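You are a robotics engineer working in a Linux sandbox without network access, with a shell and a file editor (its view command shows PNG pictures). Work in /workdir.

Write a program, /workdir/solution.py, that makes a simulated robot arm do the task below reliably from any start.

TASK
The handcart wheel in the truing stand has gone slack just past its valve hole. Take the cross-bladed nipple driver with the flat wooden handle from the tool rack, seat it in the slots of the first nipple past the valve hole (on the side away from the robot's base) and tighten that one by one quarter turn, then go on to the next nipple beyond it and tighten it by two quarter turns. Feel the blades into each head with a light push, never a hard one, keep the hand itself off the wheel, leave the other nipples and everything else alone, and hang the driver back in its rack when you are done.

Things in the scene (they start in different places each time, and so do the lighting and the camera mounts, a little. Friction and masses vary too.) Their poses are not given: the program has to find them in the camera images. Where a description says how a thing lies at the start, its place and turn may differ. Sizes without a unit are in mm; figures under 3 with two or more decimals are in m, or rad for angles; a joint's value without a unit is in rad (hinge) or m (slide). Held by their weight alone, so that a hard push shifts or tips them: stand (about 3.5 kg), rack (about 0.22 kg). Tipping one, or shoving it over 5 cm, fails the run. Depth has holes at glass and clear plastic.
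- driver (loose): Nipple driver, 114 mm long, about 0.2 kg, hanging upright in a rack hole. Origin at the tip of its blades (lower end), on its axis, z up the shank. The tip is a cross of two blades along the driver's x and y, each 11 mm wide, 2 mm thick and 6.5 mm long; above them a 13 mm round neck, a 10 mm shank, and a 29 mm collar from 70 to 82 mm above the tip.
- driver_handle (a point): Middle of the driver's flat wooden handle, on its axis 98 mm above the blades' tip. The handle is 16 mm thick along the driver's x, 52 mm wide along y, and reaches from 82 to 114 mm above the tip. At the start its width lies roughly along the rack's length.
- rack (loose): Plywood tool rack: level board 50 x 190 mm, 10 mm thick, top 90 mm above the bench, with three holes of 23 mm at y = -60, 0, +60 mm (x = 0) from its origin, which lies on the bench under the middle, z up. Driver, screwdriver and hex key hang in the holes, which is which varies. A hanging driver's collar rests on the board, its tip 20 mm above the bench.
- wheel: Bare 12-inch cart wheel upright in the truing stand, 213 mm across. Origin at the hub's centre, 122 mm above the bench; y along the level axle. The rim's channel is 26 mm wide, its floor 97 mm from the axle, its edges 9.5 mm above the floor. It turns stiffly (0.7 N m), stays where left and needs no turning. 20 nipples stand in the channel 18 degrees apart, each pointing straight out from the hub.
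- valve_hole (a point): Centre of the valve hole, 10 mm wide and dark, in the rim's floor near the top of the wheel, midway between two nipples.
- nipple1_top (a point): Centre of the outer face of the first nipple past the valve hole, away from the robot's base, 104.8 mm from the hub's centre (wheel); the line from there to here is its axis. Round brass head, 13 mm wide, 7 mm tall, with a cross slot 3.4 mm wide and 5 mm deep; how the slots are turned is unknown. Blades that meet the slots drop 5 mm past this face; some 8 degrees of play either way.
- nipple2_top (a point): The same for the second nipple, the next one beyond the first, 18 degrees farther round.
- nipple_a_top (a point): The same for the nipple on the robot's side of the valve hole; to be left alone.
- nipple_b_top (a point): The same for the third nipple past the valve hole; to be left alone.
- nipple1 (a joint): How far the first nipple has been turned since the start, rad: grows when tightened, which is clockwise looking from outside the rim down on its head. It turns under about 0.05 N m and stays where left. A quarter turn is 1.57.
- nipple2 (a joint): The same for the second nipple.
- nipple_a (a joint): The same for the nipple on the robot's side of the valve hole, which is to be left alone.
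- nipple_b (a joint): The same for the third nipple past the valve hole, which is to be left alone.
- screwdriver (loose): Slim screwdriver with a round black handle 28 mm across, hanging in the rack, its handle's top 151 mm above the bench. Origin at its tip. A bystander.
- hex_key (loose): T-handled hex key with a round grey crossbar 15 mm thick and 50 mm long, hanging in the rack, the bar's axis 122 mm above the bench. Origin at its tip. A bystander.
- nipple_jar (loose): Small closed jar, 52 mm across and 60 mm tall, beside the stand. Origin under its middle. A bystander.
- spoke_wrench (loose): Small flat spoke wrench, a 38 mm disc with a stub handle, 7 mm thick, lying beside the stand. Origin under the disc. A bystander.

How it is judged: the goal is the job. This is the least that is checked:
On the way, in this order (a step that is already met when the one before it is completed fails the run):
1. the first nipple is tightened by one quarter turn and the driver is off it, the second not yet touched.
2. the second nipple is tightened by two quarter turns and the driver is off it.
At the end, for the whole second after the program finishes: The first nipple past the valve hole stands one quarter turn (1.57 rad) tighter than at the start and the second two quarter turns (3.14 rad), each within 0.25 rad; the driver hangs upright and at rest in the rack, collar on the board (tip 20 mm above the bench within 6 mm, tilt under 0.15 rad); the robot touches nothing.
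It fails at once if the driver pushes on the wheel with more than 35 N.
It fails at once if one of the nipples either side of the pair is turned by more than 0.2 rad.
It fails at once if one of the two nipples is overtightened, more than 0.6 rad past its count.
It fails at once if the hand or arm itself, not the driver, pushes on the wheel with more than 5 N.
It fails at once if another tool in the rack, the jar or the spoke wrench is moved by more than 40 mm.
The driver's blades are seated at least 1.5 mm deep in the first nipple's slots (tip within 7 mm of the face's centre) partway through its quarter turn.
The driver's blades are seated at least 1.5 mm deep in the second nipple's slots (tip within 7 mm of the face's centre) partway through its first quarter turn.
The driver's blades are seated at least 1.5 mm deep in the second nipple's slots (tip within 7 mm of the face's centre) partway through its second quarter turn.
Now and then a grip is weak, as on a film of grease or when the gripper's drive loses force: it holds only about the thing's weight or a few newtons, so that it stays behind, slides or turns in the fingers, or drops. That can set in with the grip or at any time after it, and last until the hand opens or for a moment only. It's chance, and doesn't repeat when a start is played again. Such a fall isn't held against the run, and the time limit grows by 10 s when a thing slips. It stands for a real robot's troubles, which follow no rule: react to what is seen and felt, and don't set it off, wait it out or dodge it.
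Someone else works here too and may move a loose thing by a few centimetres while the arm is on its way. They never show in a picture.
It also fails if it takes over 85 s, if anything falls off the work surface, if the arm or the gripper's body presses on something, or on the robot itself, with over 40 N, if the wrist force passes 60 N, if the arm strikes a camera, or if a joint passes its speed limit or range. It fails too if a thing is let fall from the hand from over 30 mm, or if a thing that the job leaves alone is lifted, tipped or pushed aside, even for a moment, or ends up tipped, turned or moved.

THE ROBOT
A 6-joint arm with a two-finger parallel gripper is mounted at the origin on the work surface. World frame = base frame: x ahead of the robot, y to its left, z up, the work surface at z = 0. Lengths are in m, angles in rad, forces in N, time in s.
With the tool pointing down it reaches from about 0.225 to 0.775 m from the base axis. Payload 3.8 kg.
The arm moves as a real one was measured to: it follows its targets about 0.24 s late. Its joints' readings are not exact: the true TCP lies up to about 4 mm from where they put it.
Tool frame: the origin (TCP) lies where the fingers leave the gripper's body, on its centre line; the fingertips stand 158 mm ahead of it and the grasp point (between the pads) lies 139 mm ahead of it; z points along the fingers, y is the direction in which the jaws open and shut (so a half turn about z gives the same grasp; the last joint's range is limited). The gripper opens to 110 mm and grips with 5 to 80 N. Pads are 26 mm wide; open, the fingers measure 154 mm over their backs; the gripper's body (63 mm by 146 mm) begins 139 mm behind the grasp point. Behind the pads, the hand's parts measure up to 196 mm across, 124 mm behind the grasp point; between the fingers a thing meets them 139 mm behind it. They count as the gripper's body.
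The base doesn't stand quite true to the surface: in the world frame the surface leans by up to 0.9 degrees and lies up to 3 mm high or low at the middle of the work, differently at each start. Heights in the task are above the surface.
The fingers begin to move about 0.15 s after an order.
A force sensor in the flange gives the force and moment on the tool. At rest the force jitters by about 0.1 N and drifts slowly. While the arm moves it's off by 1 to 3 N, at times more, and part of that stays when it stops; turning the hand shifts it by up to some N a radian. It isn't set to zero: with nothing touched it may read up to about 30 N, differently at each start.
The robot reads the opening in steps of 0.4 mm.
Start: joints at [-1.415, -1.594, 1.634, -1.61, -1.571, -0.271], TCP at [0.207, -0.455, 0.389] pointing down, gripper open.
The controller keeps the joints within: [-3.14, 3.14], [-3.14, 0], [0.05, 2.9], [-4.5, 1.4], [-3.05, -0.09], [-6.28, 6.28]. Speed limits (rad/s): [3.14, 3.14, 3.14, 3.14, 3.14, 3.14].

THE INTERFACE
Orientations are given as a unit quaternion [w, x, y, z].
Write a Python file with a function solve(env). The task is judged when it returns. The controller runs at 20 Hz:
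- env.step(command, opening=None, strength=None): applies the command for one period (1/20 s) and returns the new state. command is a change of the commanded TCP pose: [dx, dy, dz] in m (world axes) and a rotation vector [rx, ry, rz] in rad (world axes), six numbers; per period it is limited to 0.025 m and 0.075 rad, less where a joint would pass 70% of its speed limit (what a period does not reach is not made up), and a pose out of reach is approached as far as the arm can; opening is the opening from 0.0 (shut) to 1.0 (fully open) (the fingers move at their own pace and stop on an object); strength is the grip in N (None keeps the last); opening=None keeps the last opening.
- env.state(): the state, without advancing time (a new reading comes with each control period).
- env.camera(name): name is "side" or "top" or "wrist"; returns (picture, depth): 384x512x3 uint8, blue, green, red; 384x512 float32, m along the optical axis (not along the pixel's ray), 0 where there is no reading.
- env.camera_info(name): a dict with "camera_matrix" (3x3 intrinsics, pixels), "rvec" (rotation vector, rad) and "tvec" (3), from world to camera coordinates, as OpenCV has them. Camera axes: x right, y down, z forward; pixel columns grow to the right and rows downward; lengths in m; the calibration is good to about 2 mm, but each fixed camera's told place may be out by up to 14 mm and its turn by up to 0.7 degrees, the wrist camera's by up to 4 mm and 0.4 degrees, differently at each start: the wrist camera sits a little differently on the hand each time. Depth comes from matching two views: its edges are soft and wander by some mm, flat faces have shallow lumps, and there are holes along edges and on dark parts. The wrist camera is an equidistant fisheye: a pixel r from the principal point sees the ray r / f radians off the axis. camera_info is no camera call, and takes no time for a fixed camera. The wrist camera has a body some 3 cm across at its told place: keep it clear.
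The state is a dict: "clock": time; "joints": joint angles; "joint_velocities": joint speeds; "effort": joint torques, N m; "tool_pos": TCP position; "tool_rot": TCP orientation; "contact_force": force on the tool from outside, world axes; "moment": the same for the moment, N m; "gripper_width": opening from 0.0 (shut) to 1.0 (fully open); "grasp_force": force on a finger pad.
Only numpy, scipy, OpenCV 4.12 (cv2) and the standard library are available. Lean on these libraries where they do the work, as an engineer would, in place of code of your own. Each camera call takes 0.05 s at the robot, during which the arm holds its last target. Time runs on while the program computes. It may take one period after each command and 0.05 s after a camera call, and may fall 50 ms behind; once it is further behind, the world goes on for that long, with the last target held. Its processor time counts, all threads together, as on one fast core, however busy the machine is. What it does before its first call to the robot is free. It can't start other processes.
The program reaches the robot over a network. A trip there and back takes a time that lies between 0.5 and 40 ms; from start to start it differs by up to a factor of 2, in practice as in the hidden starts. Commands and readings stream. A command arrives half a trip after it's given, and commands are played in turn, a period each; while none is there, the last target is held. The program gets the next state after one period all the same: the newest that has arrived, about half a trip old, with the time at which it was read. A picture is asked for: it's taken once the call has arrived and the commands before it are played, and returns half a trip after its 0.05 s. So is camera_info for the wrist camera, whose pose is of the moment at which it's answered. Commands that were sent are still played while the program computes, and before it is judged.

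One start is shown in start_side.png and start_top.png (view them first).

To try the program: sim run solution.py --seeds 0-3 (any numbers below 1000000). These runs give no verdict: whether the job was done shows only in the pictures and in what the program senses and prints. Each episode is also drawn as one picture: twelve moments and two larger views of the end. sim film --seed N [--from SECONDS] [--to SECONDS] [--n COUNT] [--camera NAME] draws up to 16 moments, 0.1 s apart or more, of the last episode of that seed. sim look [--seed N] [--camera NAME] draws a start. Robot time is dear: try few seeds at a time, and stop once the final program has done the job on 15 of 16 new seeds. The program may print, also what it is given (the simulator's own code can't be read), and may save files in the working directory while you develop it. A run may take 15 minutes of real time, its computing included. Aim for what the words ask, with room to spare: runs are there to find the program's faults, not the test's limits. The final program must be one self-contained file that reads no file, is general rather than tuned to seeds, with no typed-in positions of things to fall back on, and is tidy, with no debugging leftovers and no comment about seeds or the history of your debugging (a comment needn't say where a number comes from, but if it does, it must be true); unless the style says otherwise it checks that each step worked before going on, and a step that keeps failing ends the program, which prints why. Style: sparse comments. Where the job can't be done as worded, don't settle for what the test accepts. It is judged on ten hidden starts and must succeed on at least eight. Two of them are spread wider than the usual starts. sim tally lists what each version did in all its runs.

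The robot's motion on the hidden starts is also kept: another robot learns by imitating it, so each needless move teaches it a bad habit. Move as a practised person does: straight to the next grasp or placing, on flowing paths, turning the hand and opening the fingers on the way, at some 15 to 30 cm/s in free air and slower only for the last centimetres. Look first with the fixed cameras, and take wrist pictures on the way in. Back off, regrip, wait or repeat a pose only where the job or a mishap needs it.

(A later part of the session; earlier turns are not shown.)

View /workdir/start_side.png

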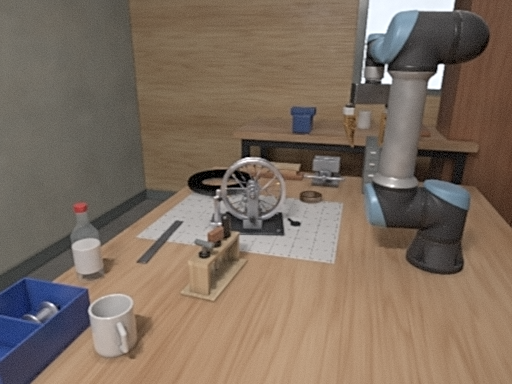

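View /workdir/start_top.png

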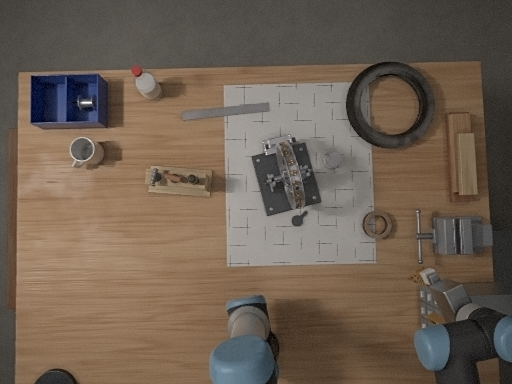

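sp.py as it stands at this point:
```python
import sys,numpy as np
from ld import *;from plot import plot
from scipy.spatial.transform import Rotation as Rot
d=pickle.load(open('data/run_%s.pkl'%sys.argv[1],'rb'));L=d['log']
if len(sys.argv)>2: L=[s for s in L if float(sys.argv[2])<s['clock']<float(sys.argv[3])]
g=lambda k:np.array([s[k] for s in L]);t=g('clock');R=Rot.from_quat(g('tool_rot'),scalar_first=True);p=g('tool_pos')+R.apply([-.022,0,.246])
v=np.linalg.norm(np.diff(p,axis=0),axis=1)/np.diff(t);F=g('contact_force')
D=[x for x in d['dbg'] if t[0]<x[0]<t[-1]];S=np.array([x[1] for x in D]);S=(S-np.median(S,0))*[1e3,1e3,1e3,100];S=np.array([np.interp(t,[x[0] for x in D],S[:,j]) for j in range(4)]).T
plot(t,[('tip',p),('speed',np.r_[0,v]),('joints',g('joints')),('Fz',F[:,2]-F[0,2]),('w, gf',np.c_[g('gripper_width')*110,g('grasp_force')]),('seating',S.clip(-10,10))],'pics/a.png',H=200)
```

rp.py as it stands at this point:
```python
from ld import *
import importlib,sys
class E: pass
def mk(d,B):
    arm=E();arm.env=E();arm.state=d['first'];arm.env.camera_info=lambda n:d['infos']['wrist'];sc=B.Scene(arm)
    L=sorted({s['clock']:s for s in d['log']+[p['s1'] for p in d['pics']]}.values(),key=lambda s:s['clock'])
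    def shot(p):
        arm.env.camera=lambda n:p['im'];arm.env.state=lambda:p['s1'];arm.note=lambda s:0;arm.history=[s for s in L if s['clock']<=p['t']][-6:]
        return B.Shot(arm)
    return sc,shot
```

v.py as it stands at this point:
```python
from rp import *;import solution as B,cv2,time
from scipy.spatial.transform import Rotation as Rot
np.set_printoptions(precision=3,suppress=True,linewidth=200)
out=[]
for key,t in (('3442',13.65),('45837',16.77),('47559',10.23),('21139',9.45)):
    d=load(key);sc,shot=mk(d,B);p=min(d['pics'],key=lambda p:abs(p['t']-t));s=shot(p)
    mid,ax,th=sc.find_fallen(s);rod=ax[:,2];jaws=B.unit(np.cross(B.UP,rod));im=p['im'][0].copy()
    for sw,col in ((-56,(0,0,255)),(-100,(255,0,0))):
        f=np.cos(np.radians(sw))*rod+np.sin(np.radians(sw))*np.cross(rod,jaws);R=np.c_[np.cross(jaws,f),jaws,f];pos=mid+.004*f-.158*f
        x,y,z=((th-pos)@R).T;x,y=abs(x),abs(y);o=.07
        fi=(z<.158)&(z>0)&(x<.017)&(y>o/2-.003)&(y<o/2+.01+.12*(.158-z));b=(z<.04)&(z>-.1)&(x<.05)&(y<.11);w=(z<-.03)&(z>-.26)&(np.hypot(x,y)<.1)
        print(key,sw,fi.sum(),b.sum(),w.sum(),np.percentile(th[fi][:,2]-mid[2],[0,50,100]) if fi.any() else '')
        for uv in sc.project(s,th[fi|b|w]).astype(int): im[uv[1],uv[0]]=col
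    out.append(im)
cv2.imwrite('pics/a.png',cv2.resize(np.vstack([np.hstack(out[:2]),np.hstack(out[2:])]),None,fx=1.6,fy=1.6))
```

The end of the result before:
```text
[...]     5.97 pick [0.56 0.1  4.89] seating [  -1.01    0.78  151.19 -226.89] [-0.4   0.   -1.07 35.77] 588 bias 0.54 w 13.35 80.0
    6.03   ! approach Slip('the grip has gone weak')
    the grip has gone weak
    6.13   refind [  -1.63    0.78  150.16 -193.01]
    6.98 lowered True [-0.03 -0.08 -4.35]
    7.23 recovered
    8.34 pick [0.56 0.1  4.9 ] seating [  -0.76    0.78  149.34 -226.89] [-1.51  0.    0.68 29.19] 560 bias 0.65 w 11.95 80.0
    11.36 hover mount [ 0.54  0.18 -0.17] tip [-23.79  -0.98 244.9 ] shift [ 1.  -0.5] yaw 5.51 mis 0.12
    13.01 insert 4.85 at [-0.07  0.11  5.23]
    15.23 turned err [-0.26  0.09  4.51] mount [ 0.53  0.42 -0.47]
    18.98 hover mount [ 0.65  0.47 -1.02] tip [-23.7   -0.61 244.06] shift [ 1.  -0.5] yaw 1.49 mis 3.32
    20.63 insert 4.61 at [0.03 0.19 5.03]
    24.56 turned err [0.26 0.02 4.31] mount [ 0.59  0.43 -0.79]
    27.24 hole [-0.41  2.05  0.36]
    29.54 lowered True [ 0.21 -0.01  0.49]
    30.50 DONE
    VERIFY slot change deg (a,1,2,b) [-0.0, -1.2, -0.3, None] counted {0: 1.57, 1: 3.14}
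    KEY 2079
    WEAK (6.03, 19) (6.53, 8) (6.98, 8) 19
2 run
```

```bash
cd /workdir && sim run dev.py --seeds 200-207 > /tmp/b1.txt; grep -E "^seed.*ran|peaks|insert|VERIFY|WEAK|stopped|!|DONE|failed|lowered|Trace|KEY" /tmp/b1.txt | cut -c1-150 | sed 's/(forces smoothed.*limit)//'
```

```text
seed 200: ran (32.46 s, 0.1 s of it while the program computed)
  peaks : {'wrist_N': 7.16, 'joint_speed': 0.4}
    11.71 insert 4.74 at [0.   0.05 5.24]
    17.12 insert 4.74 at [-0.11  0.16  5.23]
    26.88 lowered True [ 0.03 -0.04  0.  ]
    27.83 DONE
    VERIFY slot change deg (a,1,2,b) [1.7, -1.3, -1.2, None] counted {0: 1.57, 1: 3.14}
    KEY 15927
seed 201: ran (40.92 s, 0.18 s of it while the program computed)
  peaks : {'wrist_N': 6.61, 'joint_speed': 0.41}
    6.14   ! approach Slip('the grip has gone weak')
    7.45 lowered True [-0.03  0.07  0.18]
    13.65 insert 4.53 at [-0.07  0.17  4.92]
    21.40 insert 4.51 at [ 0.09 -0.08  4.88]
    28.26 insert 4.34 at [ 0.06 -0.02  4.63]
    35.79 lowered True [-0.01  0.02  0.3 ]
    36.71 DONE
    VERIFY slot change deg (a,1,2,b) [-0.7, 2.3, 0.0, None] counted {0: 1.57, 1: 3.14}
    KEY 26031
    WEAK (6.14, 41) (6.85, 33) (7.45, 33) 26
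seed 202: ran (31.2 s, 0.12 s of it while the program computed)
  peaks : {'wrist_N': 10.36, 'joint_speed': 0.45}
    6.74   ! approach Slip('the grip has gone weak')
    11.06 insert 5.33 at [0.43 0.05 5.73]
    16.64 insert 5.61 at [ 0.06 -0.06  5.88]
    26.02 lowered True [ 0.25 -0.01 -0.87]
    26.93 DONE
    VERIFY slot change deg (a,1,2,b) [1.1, -1.6, -1.2, None] counted {0: 1.57, 1: 3.14}
    KEY 7800
    WEAK (6.74, 25) (6.79, 12) (6.79, 12) 2
seed 203: ran (32.07 s, 0.07 s of it while the program computed)
  peaks : {'wrist_N': 8.77, 'joint_speed': 0.41}
    11.38 insert 5.93 at [-0.07  0.16  6.23]
    17.29 insert 5.38 at [-0.03 -0.04  5.8 ]
    26.75 lowered True [ 0.07 -0.03 -0.58]
    27.71 DONE
    VERIFY slot change deg (a,1,2,b) [None, -0.6, -2.1, 0.0] counted {-1: 1.57, 0: 3.14}
    KEY 52256
seed 204: ran (31.09 s, 0.16 s of it while the program computed)
  peaks : {'wrist_N': 8.15, 'joint_speed': 0.4}
    10.61 insert 4.95 at [0.   0.04 5.35]
    17.43 insert 5.11 at [-0.04 -0.08  5.44]
    26.18 lowered True [0.04 0.01 0.53]
    27.10 DONE
    VERIFY slot change deg (a,1,2,b) [-2.6, 0.0, -0.3, None] counted {0: 1.57, 1: 3.14}
    KEY 7705
seed 205: ran (32.77 s, 0.07 s of it while the program computed)
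  peaks : {'wrist_N': 10.26, 'joint_speed': 0.45}
    11.86 insert 4.31 at [-0.04  0.07  4.65]
    17.24 insert 4.18 at [-0.02  0.04  4.6 ]
    27.00 lowered True [ 0.1  -0.01  0.14]
    27.96 DONE
    VERIFY slot change deg (a,1,2,b) [3.1, -0.3, 2.8, -0.0] counted {-1: 1.57, 0: 3.14}
    KEY 53573
seed 206: ran (30.26 s, 0.15 s of it while the program computed)
  peaks : {'wrist_N': 7.12, 'joint_speed': 0.4}
    10.91 insert 4.87 at [0.05 0.12 5.28]
    16.82 insert 4.62 at [ 0.06 -0.04  4.94]
    25.51 lowered True [ 0.06 -0.02 -0.39]
    26.48 DONE
    VERIFY slot change deg (a,1,2,b) [None, -2.4, -1.0, 4.3] counted {-1: 1.57, 0: 3.14}
    KEY 48134
seed 207: ran (34.43 s, 0.15 s of it while the program computed)
  peaks : {'wrist_N': 7.0, 'joint_speed': 0.4}
    11.75 insert 4.14 at [0.03 0.04 4.53]
    19.11 insert 4.45 at [0.02 0.08 4.93]
    28.73 lowered True [-0.02  0.01  0.72]
    29.64 DONE
    VERIFY slot change deg (a,1,2,b) [2.9, 0.2, -0.3, None] counted {0: 1.57, 1: 3.14}
    KEY 8586
```

```bash
cd /workdir && sim run dev.py --seeds 208-215 > /tmp/b2.txt; grep -E "^seed.*ran|peaks|insert|VERIFY|WEAK|stopped|!|DONE|failed|lowered|Trace|KEY" /tmp/b2.txt | cut -c1-150 | sed 's/(forces smoothed.*limit)//'; grep drawn /tmp/b1.txt | head -3; export PYTHONPATH=$PYTHONPATH:.; python sp.py 15927 0 27.9
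```

View /workdir/pics/a.png

```text
seed 208: ran (40.7 s, 0.18 s of it while the program computed)
  peaks : {'wrist_N': 7.3, 'joint_speed': 0.41}
    11.99 insert 5.81 at [ 0.01 -0.04  6.24]
    19.93 insert 5.98 at [0.02 0.   6.35]
    27.07 insert 5.95 at [-0.03 -0.06  6.26]
    35.17 lowered True [ 0.01 -0.02 -0.32]
    36.08 DONE
    VERIFY slot change deg (a,1,2,b) [0.9, -1.4, 1.5, None] counted {0: 1.57, 1: 3.14}
    KEY 8646
seed 209: ran (41.17 s, 0.09 s of it while the program computed)
  peaks : {'wrist_N': 9.73, 'joint_speed': 0.43}
    11.88 insert 5.2 at [0.28 0.   5.53]
    20.26 insert 5.28 at [ 0.01 -0.03  5.69]
    27.30 insert 5.28 at [0.02 0.1  5.75]
    35.58 lowered True [ 0.05 -0.01  0.38]
    36.49 DONE
    VERIFY slot change deg (a,1,2,b) [None, 0.9, -0.2, None] counted {0: 1.57, 1: 3.14}
    KEY 46203
seed 210: ran (34.08 s, 0.16 s of it while the program computed)
  peaks : {'wrist_N': 11.51, 'joint_speed': 0.4}
    11.22 insert 5.69 at [0.31 0.07 5.95]
    18.99 insert 5.45 at [0.16 0.02 5.82]
    28.62 lowered True [ 0.04  0.02 -1.35]
    29.57 DONE
    VERIFY slot change deg (a,1,2,b) [-0.5, None, None, None] counted {0: 1.57, 1: 3.14}
    KEY 4007
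seed 211: ran (33.37 s, 0.08 s of it while the program computed)
  peaks : {'wrist_N': 7.18, 'joint_speed': 0.4}
    10.88 insert 4.45 at [-0.06  0.03  4.76]
    18.68 insert 4.36 at [0.02 0.09 4.74]
    27.99 lowered True [ 0.04 -0.03  0.48]
    28.96 DONE
    VERIFY slot change deg (a,1,2,b) [-0.6, 0.0, -0.9, None] counted {0: 1.57, 1: 3.14}
    KEY 14095
seed 212: ran (31.19 s, 0.07 s of it while the program computed)
  peaks : {'wrist_N': 10.53, 'joint_speed': 0.45}
    11.09 insert 5.75 at [ 0.24 -0.17  6.1 ]
    16.93 insert 5.83 at [ 0.04 -0.07  6.31]
    26.08 lowered True [ 0.14 -0.04 -0.84]
    26.99 DONE
    VERIFY slot change deg (a,1,2,b) [None, -1.2, 1.6, None] counted {-1: 1.57, 0: 3.14}
    KEY 48980
seed 213: ran (35.28 s, 0.19 s of it while the program computed)
  peaks : {'wrist_N': 5.68, 'joint_speed': 0.41}
    7.68   ! approach Slip('the grip has gone weak')
    14.12 insert 5.63 at [ 2.15 -0.04  6.04]
    21.52 insert 6.06 at [ 0.06 -1.42  6.34]
    30.73 lowered True [-0.03  0.15  0.31]
    31.64 DONE
    VERIFY slot change deg (a,1,2,b) [None, -1.5, -1.0, 0.2] counted {-1: 1.57, 0: 3.14}
    KEY 981
seed 214: ran (29.81 s, 0.07 s of it while the program computed)
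  peaks : {'wrist_N': 8.3, 'joint_speed': 0.44}
    10.38 insert 4.96 at [0.13 0.08 5.35]
    16.17 insert 4.81 at [ 0.26 -0.08  5.3 ]
    24.89 lowered True [ 0.01 -0.02  0.48]
    25.80 DONE
    VERIFY slot change deg (a,1,2,b) [None, -0.7, -1.5, None] counted {-1: 1.57, 0: 3.14}
    KEY 35071
seed 215: ran (33.36 s, 0.11 s of it while the program computed)
  peaks : {'wrist_N': 8.36, 'joint_speed': 0.4}
    11.43 insert 5.12 at [0.   0.03 5.39]
    18.26 insert 5.44 at [0.08 0.1  5.93]
    27.78 lowered True [0.06 0.03 0.04]
    28.70 DONE
    VERIFY slot change deg (a,1,2,b) [-1.2, 1.0, -0.6, None] counted {0: 1.57, 1: 3.14}
    KEY 15069
seed 200 drawn, picture: /workdir/pics/film_85_200.png
seed 201 drawn, picture: /workdir/pics/film_85_201.png
seed 202 drawn, picture: /workdir/pics/film_85_202.png
```

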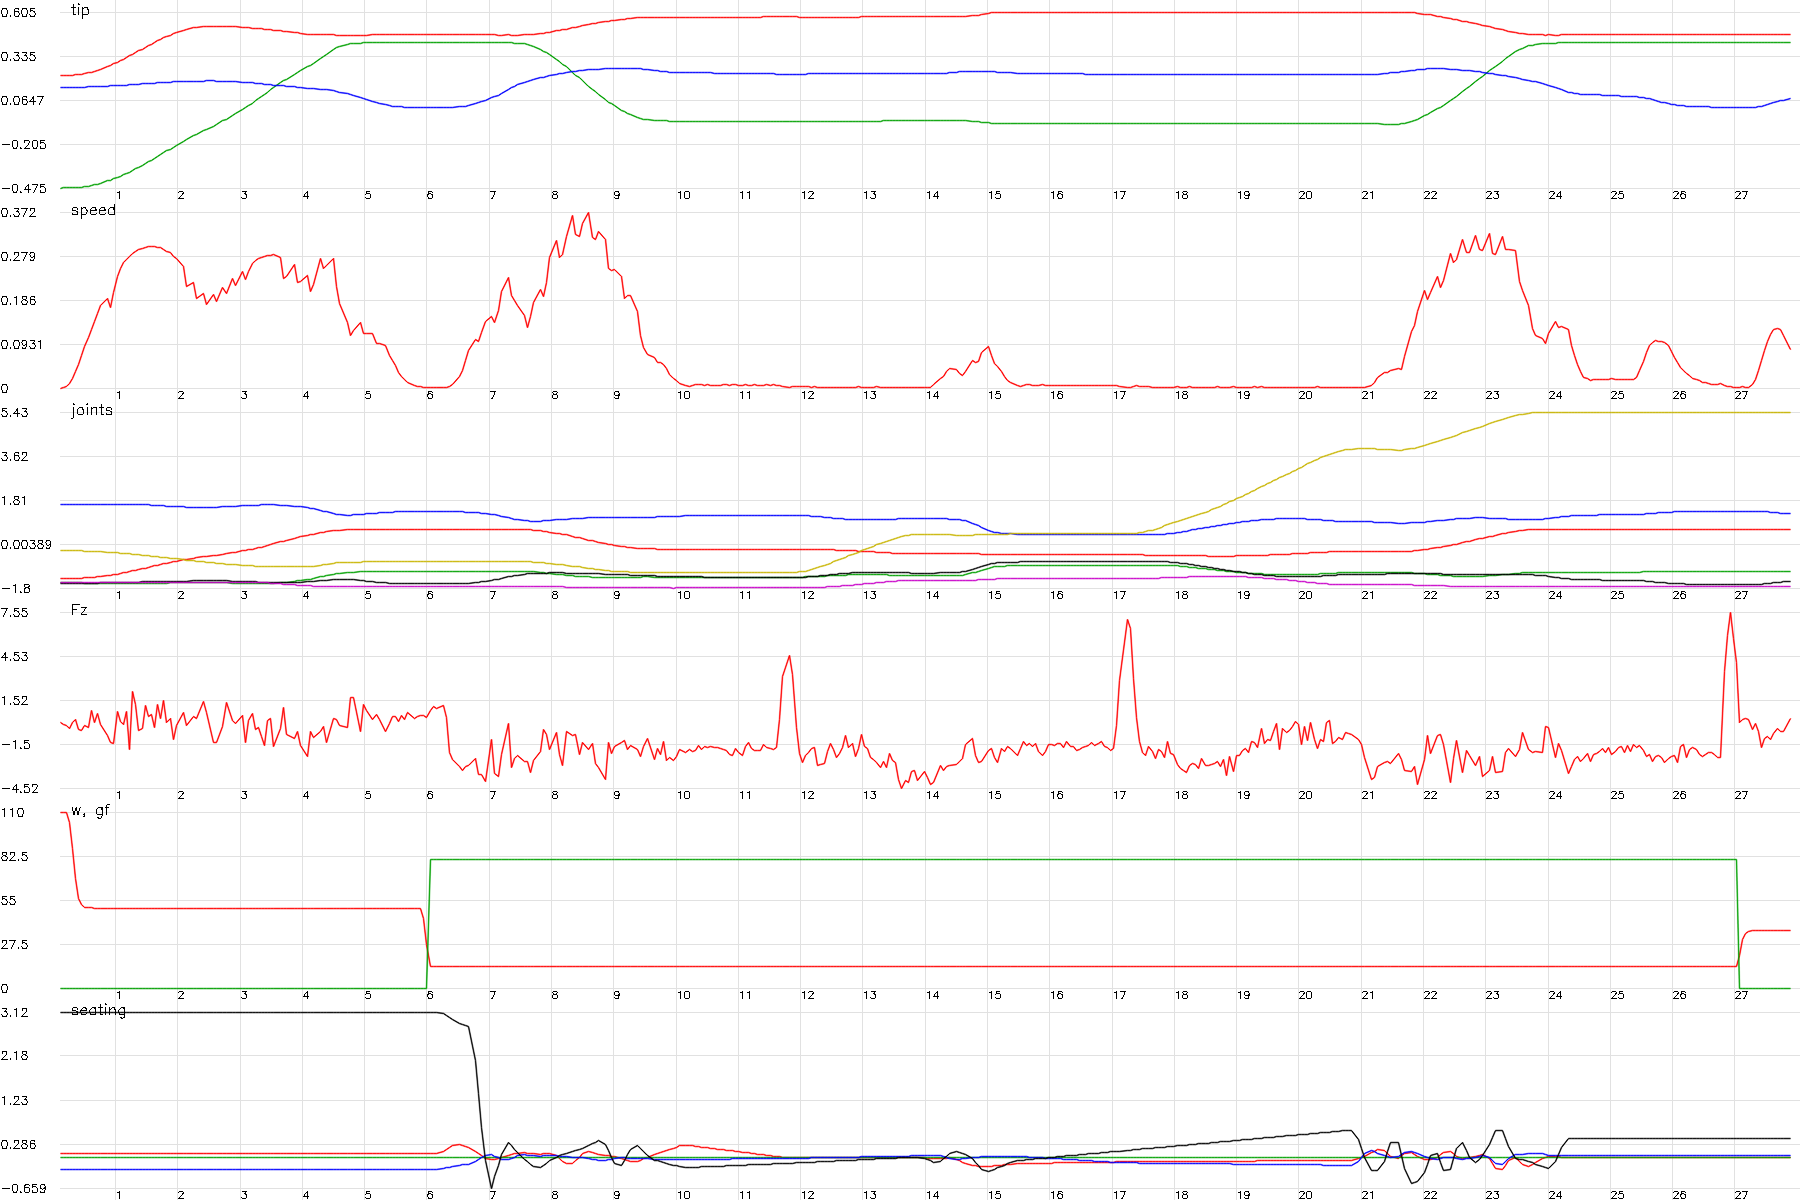

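```bash
cd /workdir && export PYTHONPATH=$PYTHONPATH:.; awk '/^seed 210: ran/,/KEY/' /tmp/b2.txt | cut -c1-160; cat > /tmp/v.py <<'E'
from rp import *
import cv2,solution as B
d=load('4007');sc,shot=mk(d,B)
e=E();e.camera=lambda n:d['pics'][0]['im'];e.camera_info=lambda n:d['infos'][n]
g,_=B.survey(e);ims=[]
for p in d['pics'][1:]:
    s=shot(p)
    if sc.grip_y is None: sc.sight_fingers(s);continue
    if p['t']<3.5: sc.watch_wheel(s,g)
old={i:sc.slot_angle(i) for i in (0,1)};sc.slot_votes.clear()
for p in d['pics'][1:]:
    if 22.5<p['t']<25.5 or p['t']>30:
        s=shot(p);n=sc.watch_wheel(s);print('%.1f'%p['t'],n,[round(np.degrees(sc.view_angle(s,i))) for i in (0,1)],[round(np.degrees(B.wrap(old[i]-sc.slot_angle(i),B.QUARTER)),1) if sc.slot_votes[i] else None for i in (0,1)])
E
python /tmp/v.py; sim run solution.py --seeds 216; sim tally | tail -15
```

```text
seed 210: ran (34.08 s, 0.16 s of it while the program computed)
  peaks (forces smoothed over 0.04 s; joint_speed as a share of its limit): {'wrist_N': 11.51, 'joint_speed': 0.4}
  printed:
    2.92 wheel [ 0.58 -0.14  0.13] first 0 lean2 15 gaps [(5, 0.03), (7, -0.89), (7, 0.06), (4, -0.01)] votes [7, 6]
    5.76 pick [0.4  0.25 4.95] seating [   0.64   -2.22  151.29 -226.89] [-1.03  0.   -0.87 17.95] 636 bias 0.6 w 13.35 79.99
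    9.42 hover mount [-1.76  2.1  -0.95] tip [-23.62  -0.4  244.32] shift [-0.25  0.25] yaw 5.48 mis 0.07
    11.22 insert 5.69 at [0.31 0.07 5.95]
    13.43 turned err [ 0.52 -0.3   5.16] mount [-1.68  1.92  0.09]
    17.19 hover mount [-1.8   1.43  0.82] tip [-23.64  -0.73 246.12] shift [-0.25  0.25] yaw 1.49 mis 0.06
    18.99 insert 5.45 at [0.16 0.02 5.82]
    22.72 turned err [ 0.58 -0.17  5.  ] mount [-1.85  1.43  1.27]
    26.02 hole [1.4  2.23 0.  ]
    28.62 lowered True [ 0.04  0.02 -1.35]
    29.57 DONE
    holes [None, None, [2.4, -2.7], [1.3, 0.9], [0.5, 1.9], [1.6, 1.6], [1.5, 1.8], [1.4, 2.8]]
    VERIFY slot change deg (a,1,2,b) [-0.5, None, None, None] counted {0: 1.57, 1: 3.14}
    KEY 4007
22.7 3 [40, 23] [np.float64(-5.5), None]
22.9 2 [40, 22] [np.float64(-5.5), None]
23.1 2 [40, 22] [np.float64(-5.5), None]
23.3 3 [39, 22] [np.float64(-2.8), None]
23.6 2 [38, 22] [np.float64(-2.5), None]
23.8 1 [38, 24] [np.float64(-2.5), None]
24.0 1 [39, 28] [np.float64(-2.5), None]
24.2 1 [41, 34] [np.float64(-2.5), None]
24.4 0 [46, 41] [np.float64(-2.5), None]
24.6 0 [51, 48] [np.float64(-2.5), None]
24.8 0 [57, 55] [np.float64(-2.5), None]
25.0 0 [61, 60] [np.float64(-2.5), None]
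25.2 0 [65, 64] [np.float64(-2.5), None]
25.5 0 [67, 66] [np.float64(-2.5), None]
32.2 1 [4, 28] [np.float64(-2.5), None]
32.5 1 [6, 28] [np.float64(-2.5), None]
32.7 1 [6, 29] [np.float64(-2.5), None]
seed 216: ran (28.19 s, 0.05 s of it while the program computed)
  peaks (forces smoothed over 0.04 s; joint_speed as a share of its limit): {'wrist_N': 6.39, 'joint_speed': 0.42}
seed 216 drawn, picture: /workdir/pics/film_94_216.png
1 run
versions 1-7: 27 runs
version 8, dev.py: 10 runs, on seeds 10-19; peak wrist force 15 N, highest fall 0 mm, largest shift of a thing to be left alone 0 mm
version 9, dev2.py: 8 runs, on seeds 20-27; peak wrist force 3 N, highest fall 477 mm, largest shift of a thing to be left alone 0 mm
version 10, dev2.py: 4 runs, on seeds 20-21,24,26; peak wrist force 3 N, highest fall 335 mm, largest shift of a thing to be left alone 0 mm
version 11, dev2.py: 4 runs, on seeds 20,22,24,27; peak wrist force 3 N, highest fall 197 mm, largest shift of a thing to be left alone 0 mm
version 12, dev2.py: 4 runs, on seeds 20,22,24,26; peak wrist force 20 N, highest fall 175 mm, largest shift of a thing to be left alone 55 mm
version 13, dev2.py: 3 runs, on seeds 20,24,26; peak wrist force 11 N, highest fall 175 mm, largest shift of a thing to be left alone 0 mm
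version 14, dev2.py: 3 runs, on seeds 21,24,28; peak wrist force 19 N, highest fall 468 mm, largest shift of a thing to be left alone 90 mm
version 15, dev2.py: 2 runs, on seeds 21,29; peak wrist force 7 N, highest fall 468 mm, largest shift of a thing to be left alone 90 mm
version 16, dev3.py: 2 runs, on seeds 30-31; peak wrist force 10 N, highest fall 0 mm, largest shift of a thing to be left alone 0 mm
version 17, dev.py: 8 runs, on seeds 100-107; peak wrist force 10 N, highest fall 0 mm, largest shift of a thing to be left alone 0 mm
version 18, dev.py: 18 runs, on seeds 102,107,200-215; peak wrist force 12 N, highest fall 0 mm, largest shift of a thing to be left alone 0 mm
version 19, solution.py as it stands: 1 runs, on seeds 216; peak wrist force 6 N, highest fall 0 mm, largest shift of a thing to be left alone 0 mm
```

View /workdir/pics/film_94_216.png

```bash
cd /workdir && export PYTHONPATH=$PYTHONPATH:.; cat > /tmp/v.py <<'E'
from rp import *
import cv2,solution as B
d=load('4007');sc,shot=mk(d,B)
e=E();e.camera=lambda n:d['pics'][0]['im'];e.camera_info=lambda n:d['infos'][n]
g,_=B.survey(e);S=[]
for p in d['pics'][1:]:
    s=shot(p)
    if sc.grip_y is None: sc.sight_fingers(s);continue
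    if p['t']<3.5 and sc.watch_wheel(s,g): S.append(s)
def crop(s):
    c=sc.project(s,sc.on_wheel(.5,B.FACE_R)).round().astype(int)
    return cv2.resize(s.image[c[1]-70:c[1]+70,c[0]-70:c[0]+70],None,fx=5,fy=5,interpolation=cv2.INTER_CUBIC)
a=crop(S[len(S)//2]);old={i:sc.slot_angle(i) for i in (0,1)}
last=[shot(p) for p in d['pics'][-3:]]
for s in last: sc.watch_wheel(s)
print([sc.in_view(last[-1],i) for i in (-1,0,1)])
for i in (0,1):
    v=0
    for s in last:
        shade=np.log(cv2.cvtColor(s.image,cv2.COLOR_BGR2GRAY).astype('f4')+10)
        v+=-sc.sample(s,shade,sc.disc(i,B.FACE_R,[.003,.004,.005])).mean(0)@np.exp(4j*np.arange(32)*np.pi/16)/32
    print(i,abs(v),np.degrees(B.wrap(old[i]-np.angle(v)/4,B.QUARTER)))
cv2.imwrite('pics/b.png',np.hstack([a,crop(last[-1])]))
E
python /tmp/v.py; md5sum solution.py; sim film --seed 21 --from 9.6 --to 20 --n 16 --camera top
```

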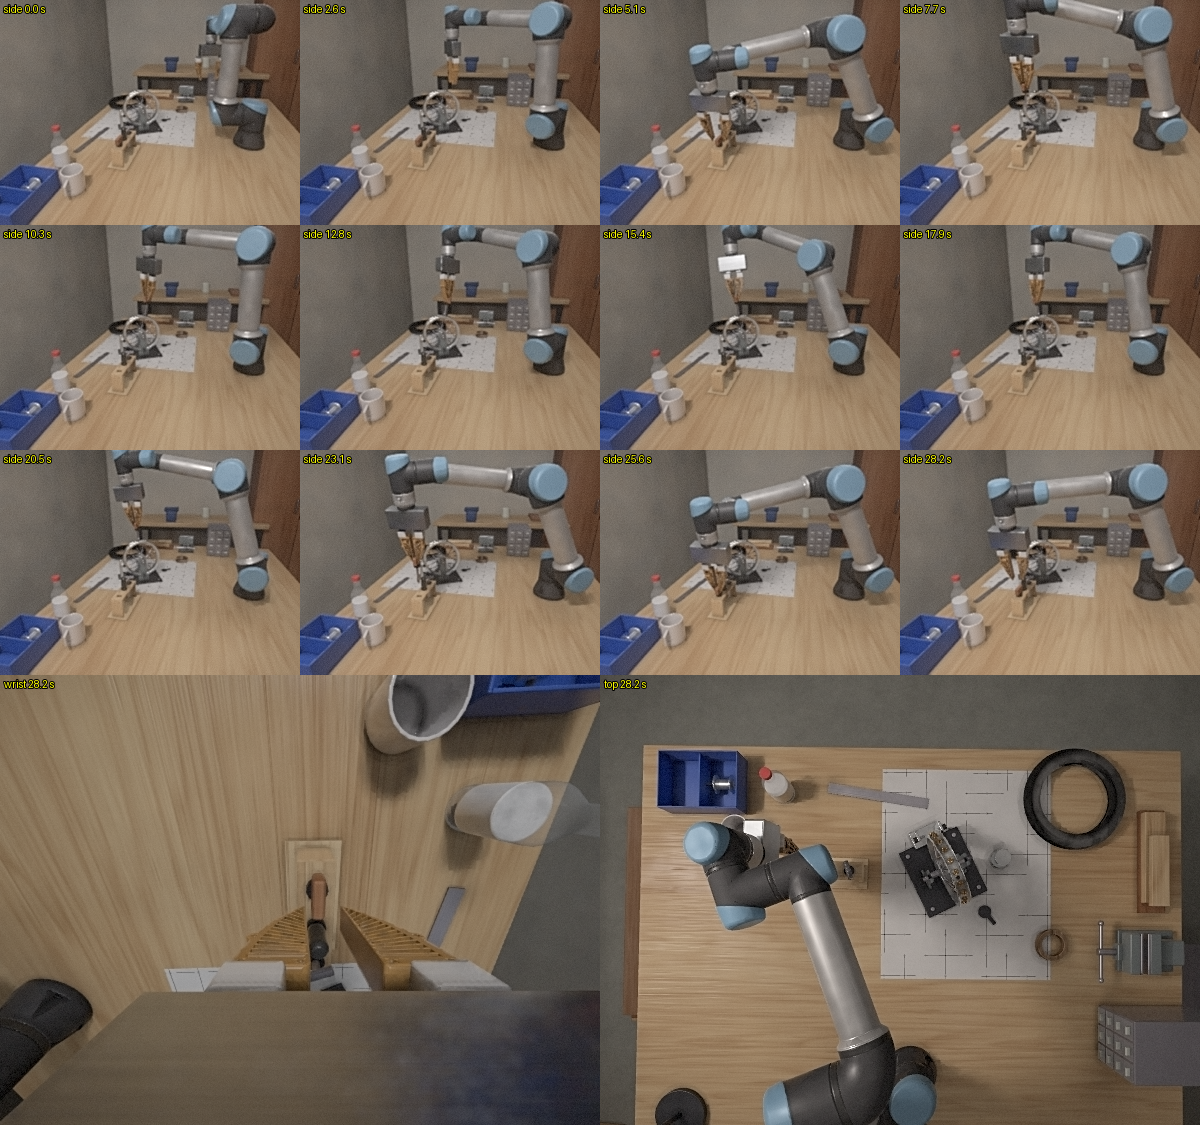

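```text
[True, False, False]
0 0.3456648418394943 0.16522038988516682
1 0.3318264439982723 28.14577612753146
215d4df100d077bef130f5b65a732d1e  solution.py
picture: /workdir/pics/part_6_21.png
Traceback (most recent call last):
  File "/tmp/v.py", line 23, in <module>
    cv2.imwrite('pics/b.png',np.hstack([a,crop(last[-1])]))
                                          ~~~~^^^^^^^^^^
  File "/tmp/v.py", line 12, in crop
    return cv2.resize(s.image[c[1]-70:c[1]+70,c[0]-70:c[0]+70],None,fx=5,fy=5,interpolation=cv2.INTER_CUBIC)
           ~~~~~~~~~~^^^^^^^^^^^^^^^^^^^^^^^^^^^^^^^^^^^^^^^^^^^^^^^^^^^^^^^^^^^^^^^^^^^^^^^^^^^^^^^^^^^^^^^
cv2.error: OpenCV(4.12.0) /io/opencv/modules/imgproc/src/resize.cpp:4208: error: (-215:Assertion failed) !ssize.empty() in function 'resize'
```

```bash
cd /workdir && export PYTHONPATH=$PYTHONPATH:.; sed -i '$d' /tmp/v.py; cat >> /tmp/v.py <<'E'
print([sc.project(last[-1],sc.on_wheel(i,B.FACE_R)).round() for i in (-1,0,1)])
ims=[a]
for T in (23.6,24.0):
    s=shot(min(d['pics'][1:],key=lambda p:abs(p['t']-T)));print(T,sc.project(s,sc.on_wheel(1,B.FACE_R)).round());ims.append(crop(s))
top=np.hstack(ims);im=cv2.resize(last[-1].image[:150],(2100,615),interpolation=cv2.INTER_CUBIC)
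cv2.imwrite('pics/b.png',np.vstack([top,im]))
E
python /tmp/v.py
```

View /workdir/pics/b.png

View /workdir/pics/part_6_21.png

```text
[True, False, False]
0 0.3456648418394943 0.16522038988516682
1 0.3318264439982723 28.14577612753146
[array([228.,  39.]), array([265.,  18.]), array([303.,   0.])]
23.6 [280. 173.]
24.0 [313. 206.]
```

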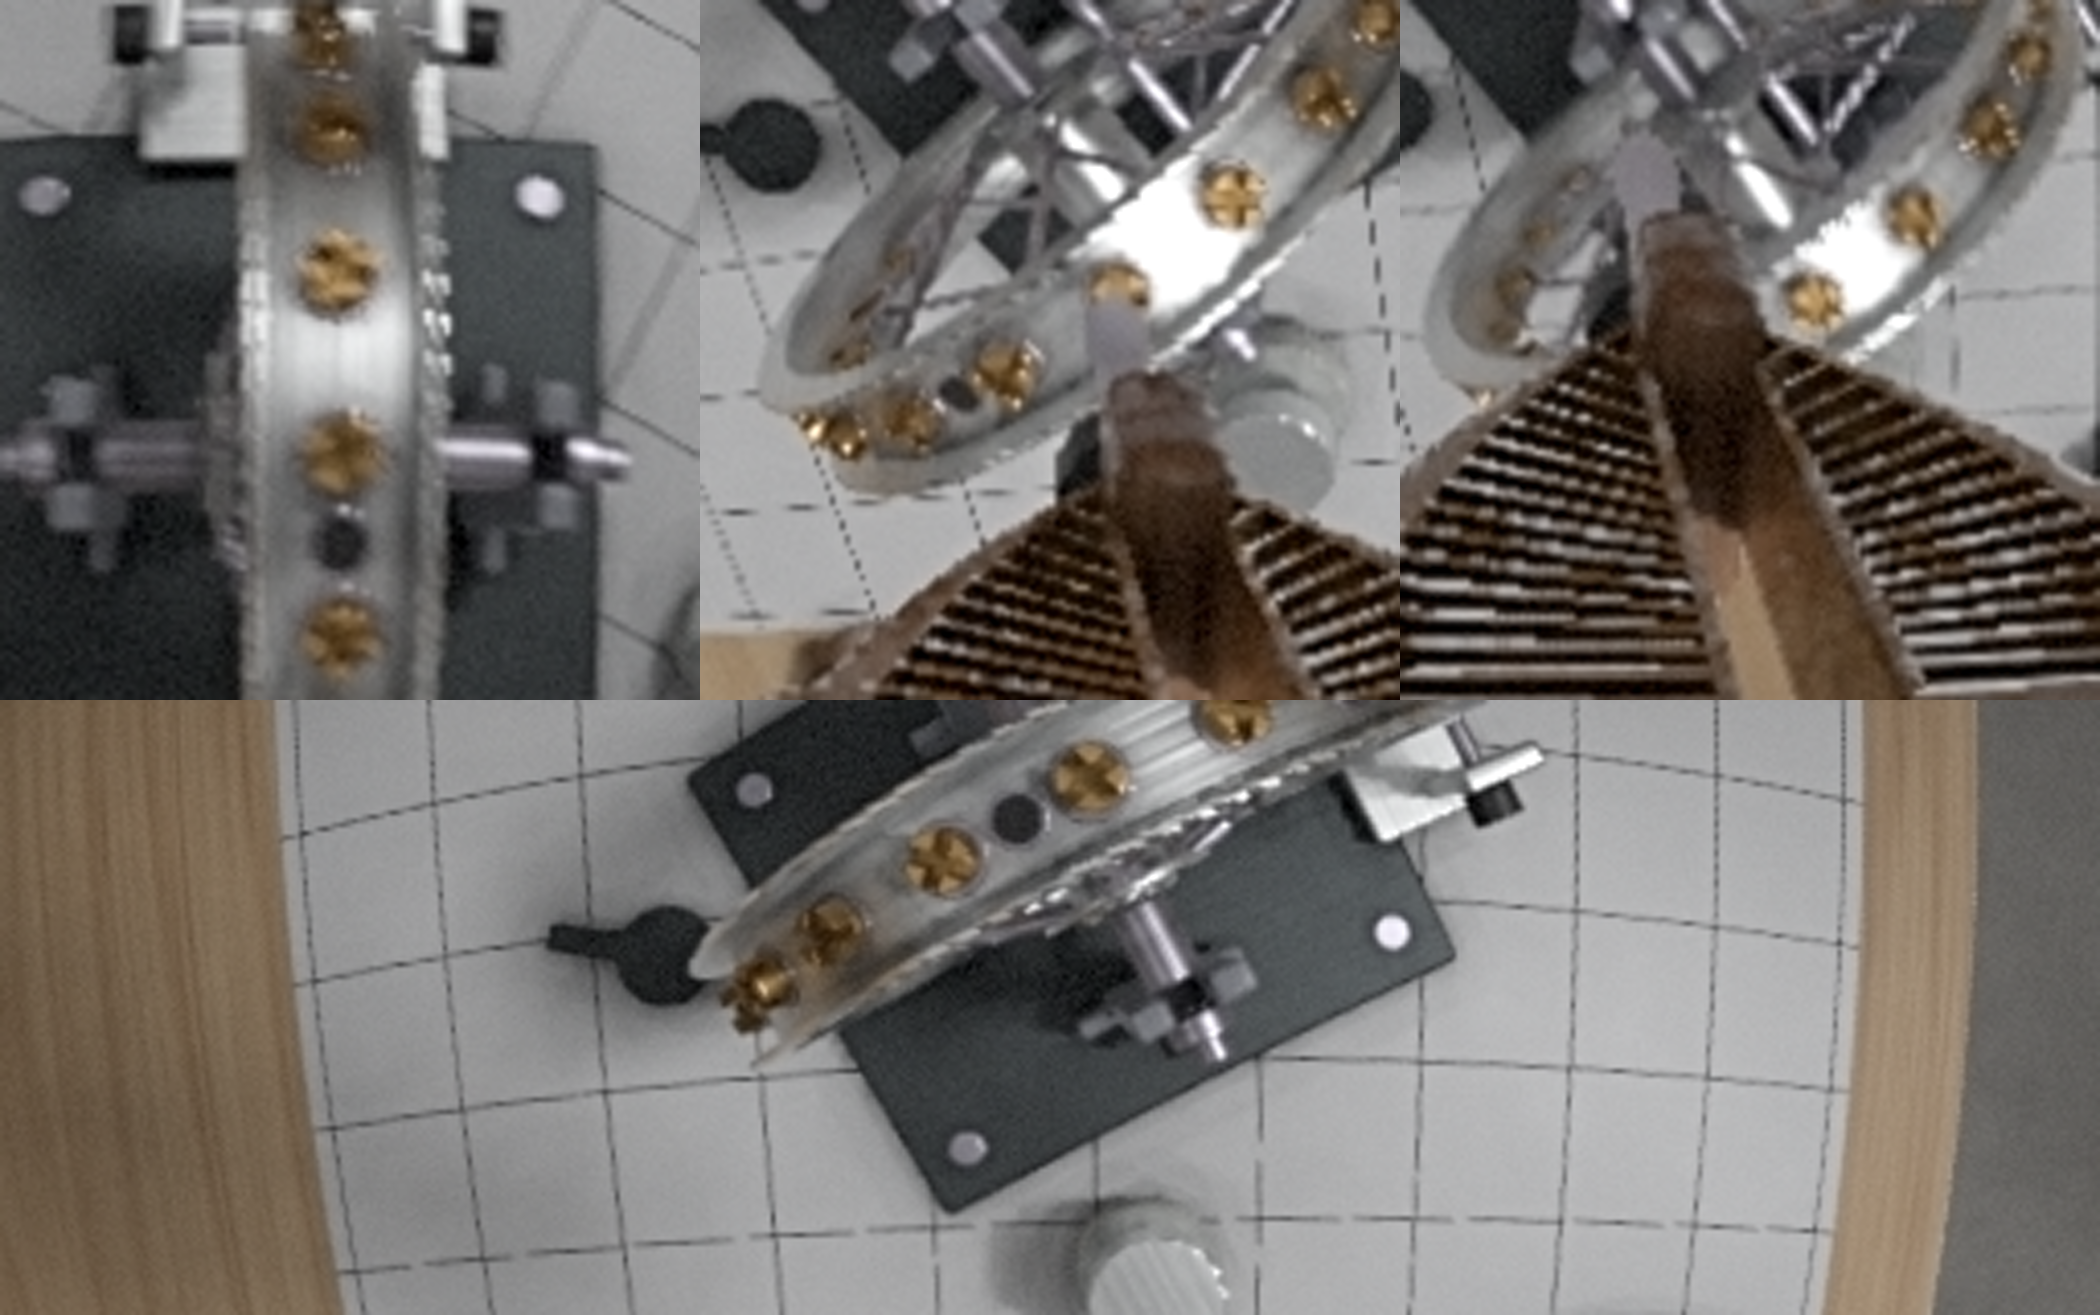

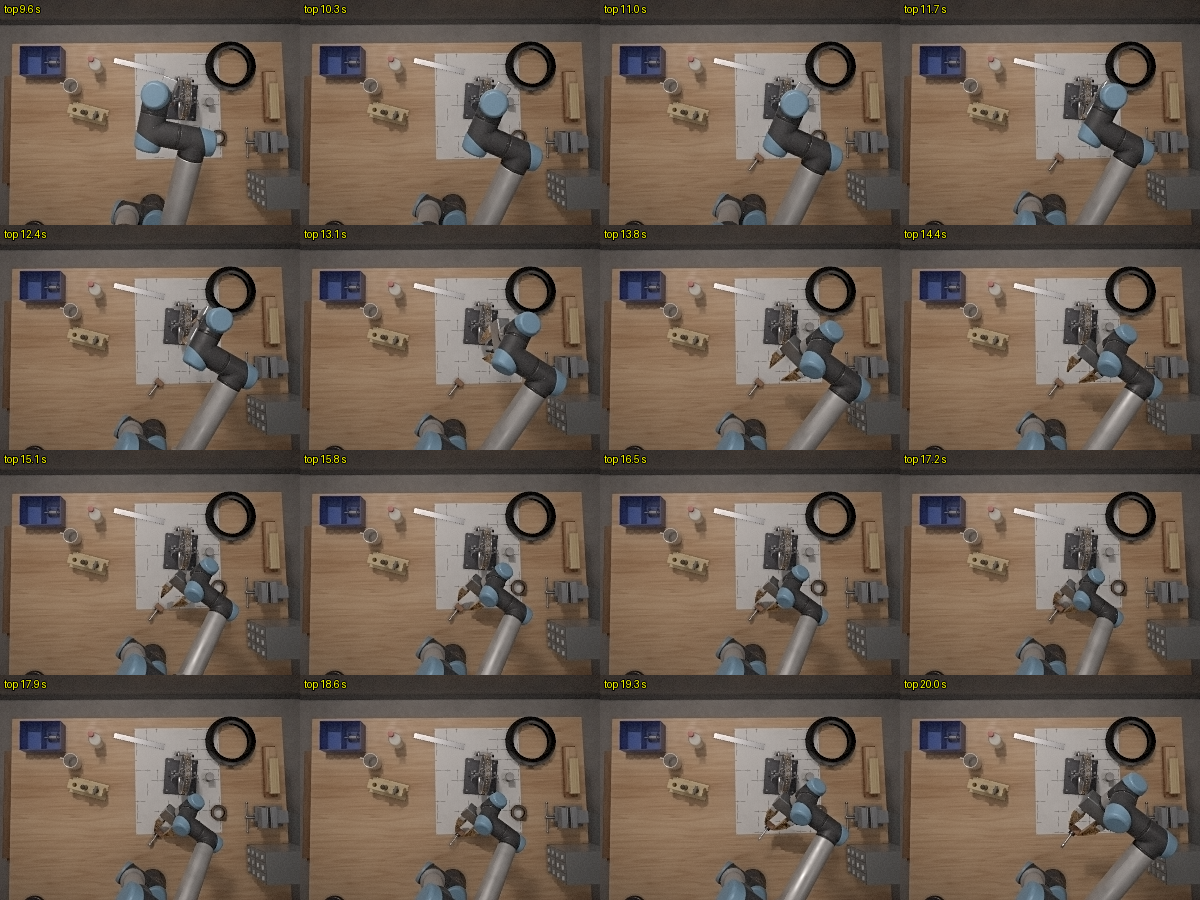

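```bash
cd /workdir && export PYTHONPATH=$PYTHONPATH:.; cat > /tmp/v2.py <<'E'
from rp import *
import cv2,solution as B
d=load('4007');sc,shot=mk(d,B)
e=E();e.camera=lambda n:d['pics'][0]['im'];e.camera_info=lambda n:d['infos'][n]
g,_=B.survey(e)
for p in d['pics'][1:]:
    s=shot(p)
    if sc.grip_y is None: sc.sight_fingers(s);continue
    if p['t']<3.5: sc.watch_wheel(s,g);old=sc.slot_angle(1)
    elif 8.5<p['t']<24.3:
        sc.watch_wheel(s)
        if p['t']>23.7:
            shade=np.log(cv2.cvtColor(s.image,cv2.COLOR_BGR2GRAY).astype('f4')+10)
            v=-sc.sample(s,shade,sc.disc(1,B.FACE_R,[.003,.004,.005])).mean(0)@np.exp(4j*np.arange(32)*np.pi/16)/32
            print('%.1f'%p['t'],round(abs(v),3),round(np.degrees(B.wrap(old-np.angle(v)/4,B.QUARTER)),1))
d=load('29863')
ims=[min(d['pics'][1:],key=lambda p:abs(p['t']-T)) for T in (2.2,11.9,1e3)]
print([p['t'] for p in ims])
cv2.imwrite('pics/b.png',cv2.resize(np.hstack([p['im'][0] for p in ims]),None,fx=1.3,fy=1.3))
E
python /tmp/v2.py
```

View /workdir/pics/b.png

```text
23.8 0.031 7.6
24.0 0.044 -2.0
24.2 0.096 28.8
[2.2583, 11.9333, 59.5]
```

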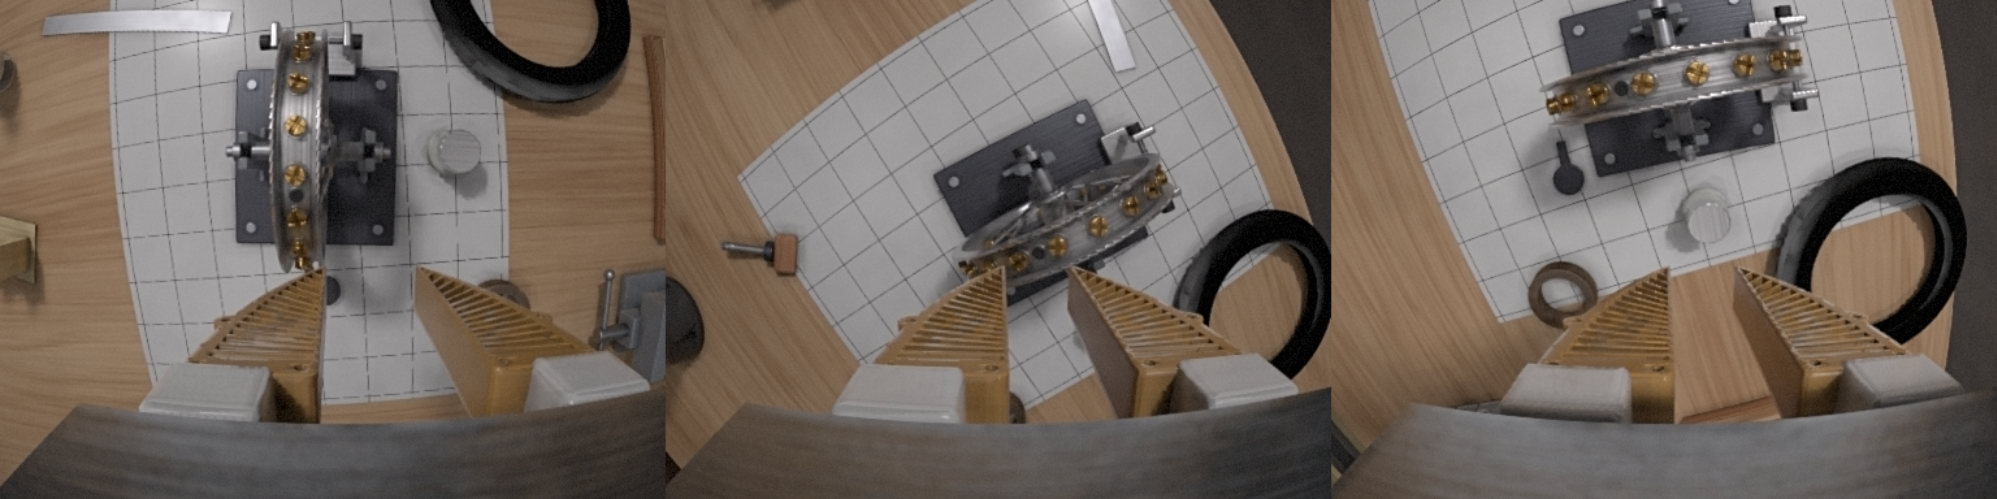

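```bash
cd /workdir && sim film --seed 21 --from 0 --to 60.5 --n 4 --camera top
```

```text
picture: /workdir/pics/part_7_21.png
```

View /workdir/pics/part_7_21.png

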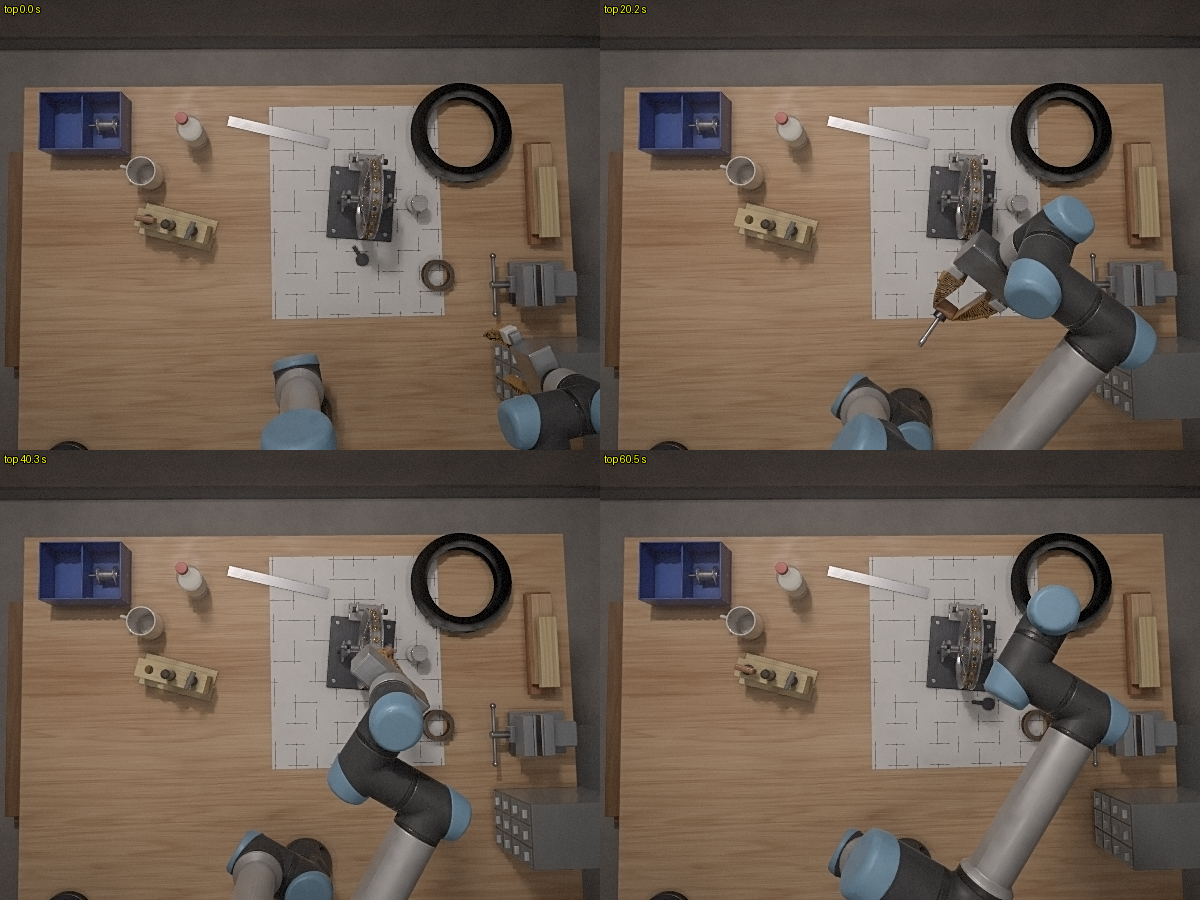

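```bash
cd /workdir && md5sum solution.py; head -c $(wc -c < solution.py) dev.py | md5sum; python -m pyflakes solution.py; grep -n -i -E "seed|debug|dbg|open\(|pickle|todo|print\(|^import|^from|#" solution.py; grep -h -E "DONE" /tmp/b1.txt /tmp/b2.txt | awk '{print $1}' | sort -n | sed -n '1p;$p'; grep -c "^    the " /tmp/b1.txt /tmp/b2.txt
```

```text
215d4df100d077bef130f5b65a732d1e  solution.py
215d4df100d077bef130f5b65a732d1e  -
6:from collections import defaultdict, deque
8:import cv2
9:import numpy as np
10:from scipy.interpolate import CubicHermiteSpline, PchipInterpolator
11:from scipy.optimize import least_squares
12:from scipy.spatial.transform import Rotation as Rot
21:# The robot.
27:# The things; heights on the driver are from its tip.
34:PLAY = np.radians(12)  # what the hand turns before the nipple follows, give in the grip included
36:# The way of working.
148:def footprint(points):
196:        prints = [footprint(points[blob]) for blob in blobs(mask, 200)]
516:        # The joints' errors change as the arm travels, so the world seems to wander a little.
584:            misfit = np.abs(footprint(face)[1] - [HANDLE_THICK - 0.002, HANDLE_WIDTH - 0.002]).sum()
586:                # Seen aslant, the rounded face loses its far end.
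610:        # Seen aslant, the hole's far wall makes it look nearer.
621:            if not 0.024 < footprint(handle)[1][1] < 0.075:
673:        # How well the neck's outline fits at each shift, in pixels, from where the depth puts it.
774:        # Of the two equal grasps, the one that leaves the last joint most room to tighten.
986:                # An error of range lies along the camera's line of sight, so it has a sideways part.
1187:            self.lay_in_the_open(axes[:, 2])
1192:    def lay_in_the_open(self, rod):
1214:        # Stand the driver upright in free air, the hand leaning towards the wheel only if that is far off.
1273:                print(slip)
1287:        print(f"stopped: {failure}")
25.80
36.71
/tmp/b1.txt:2
/tmp/b2.txt:1
```

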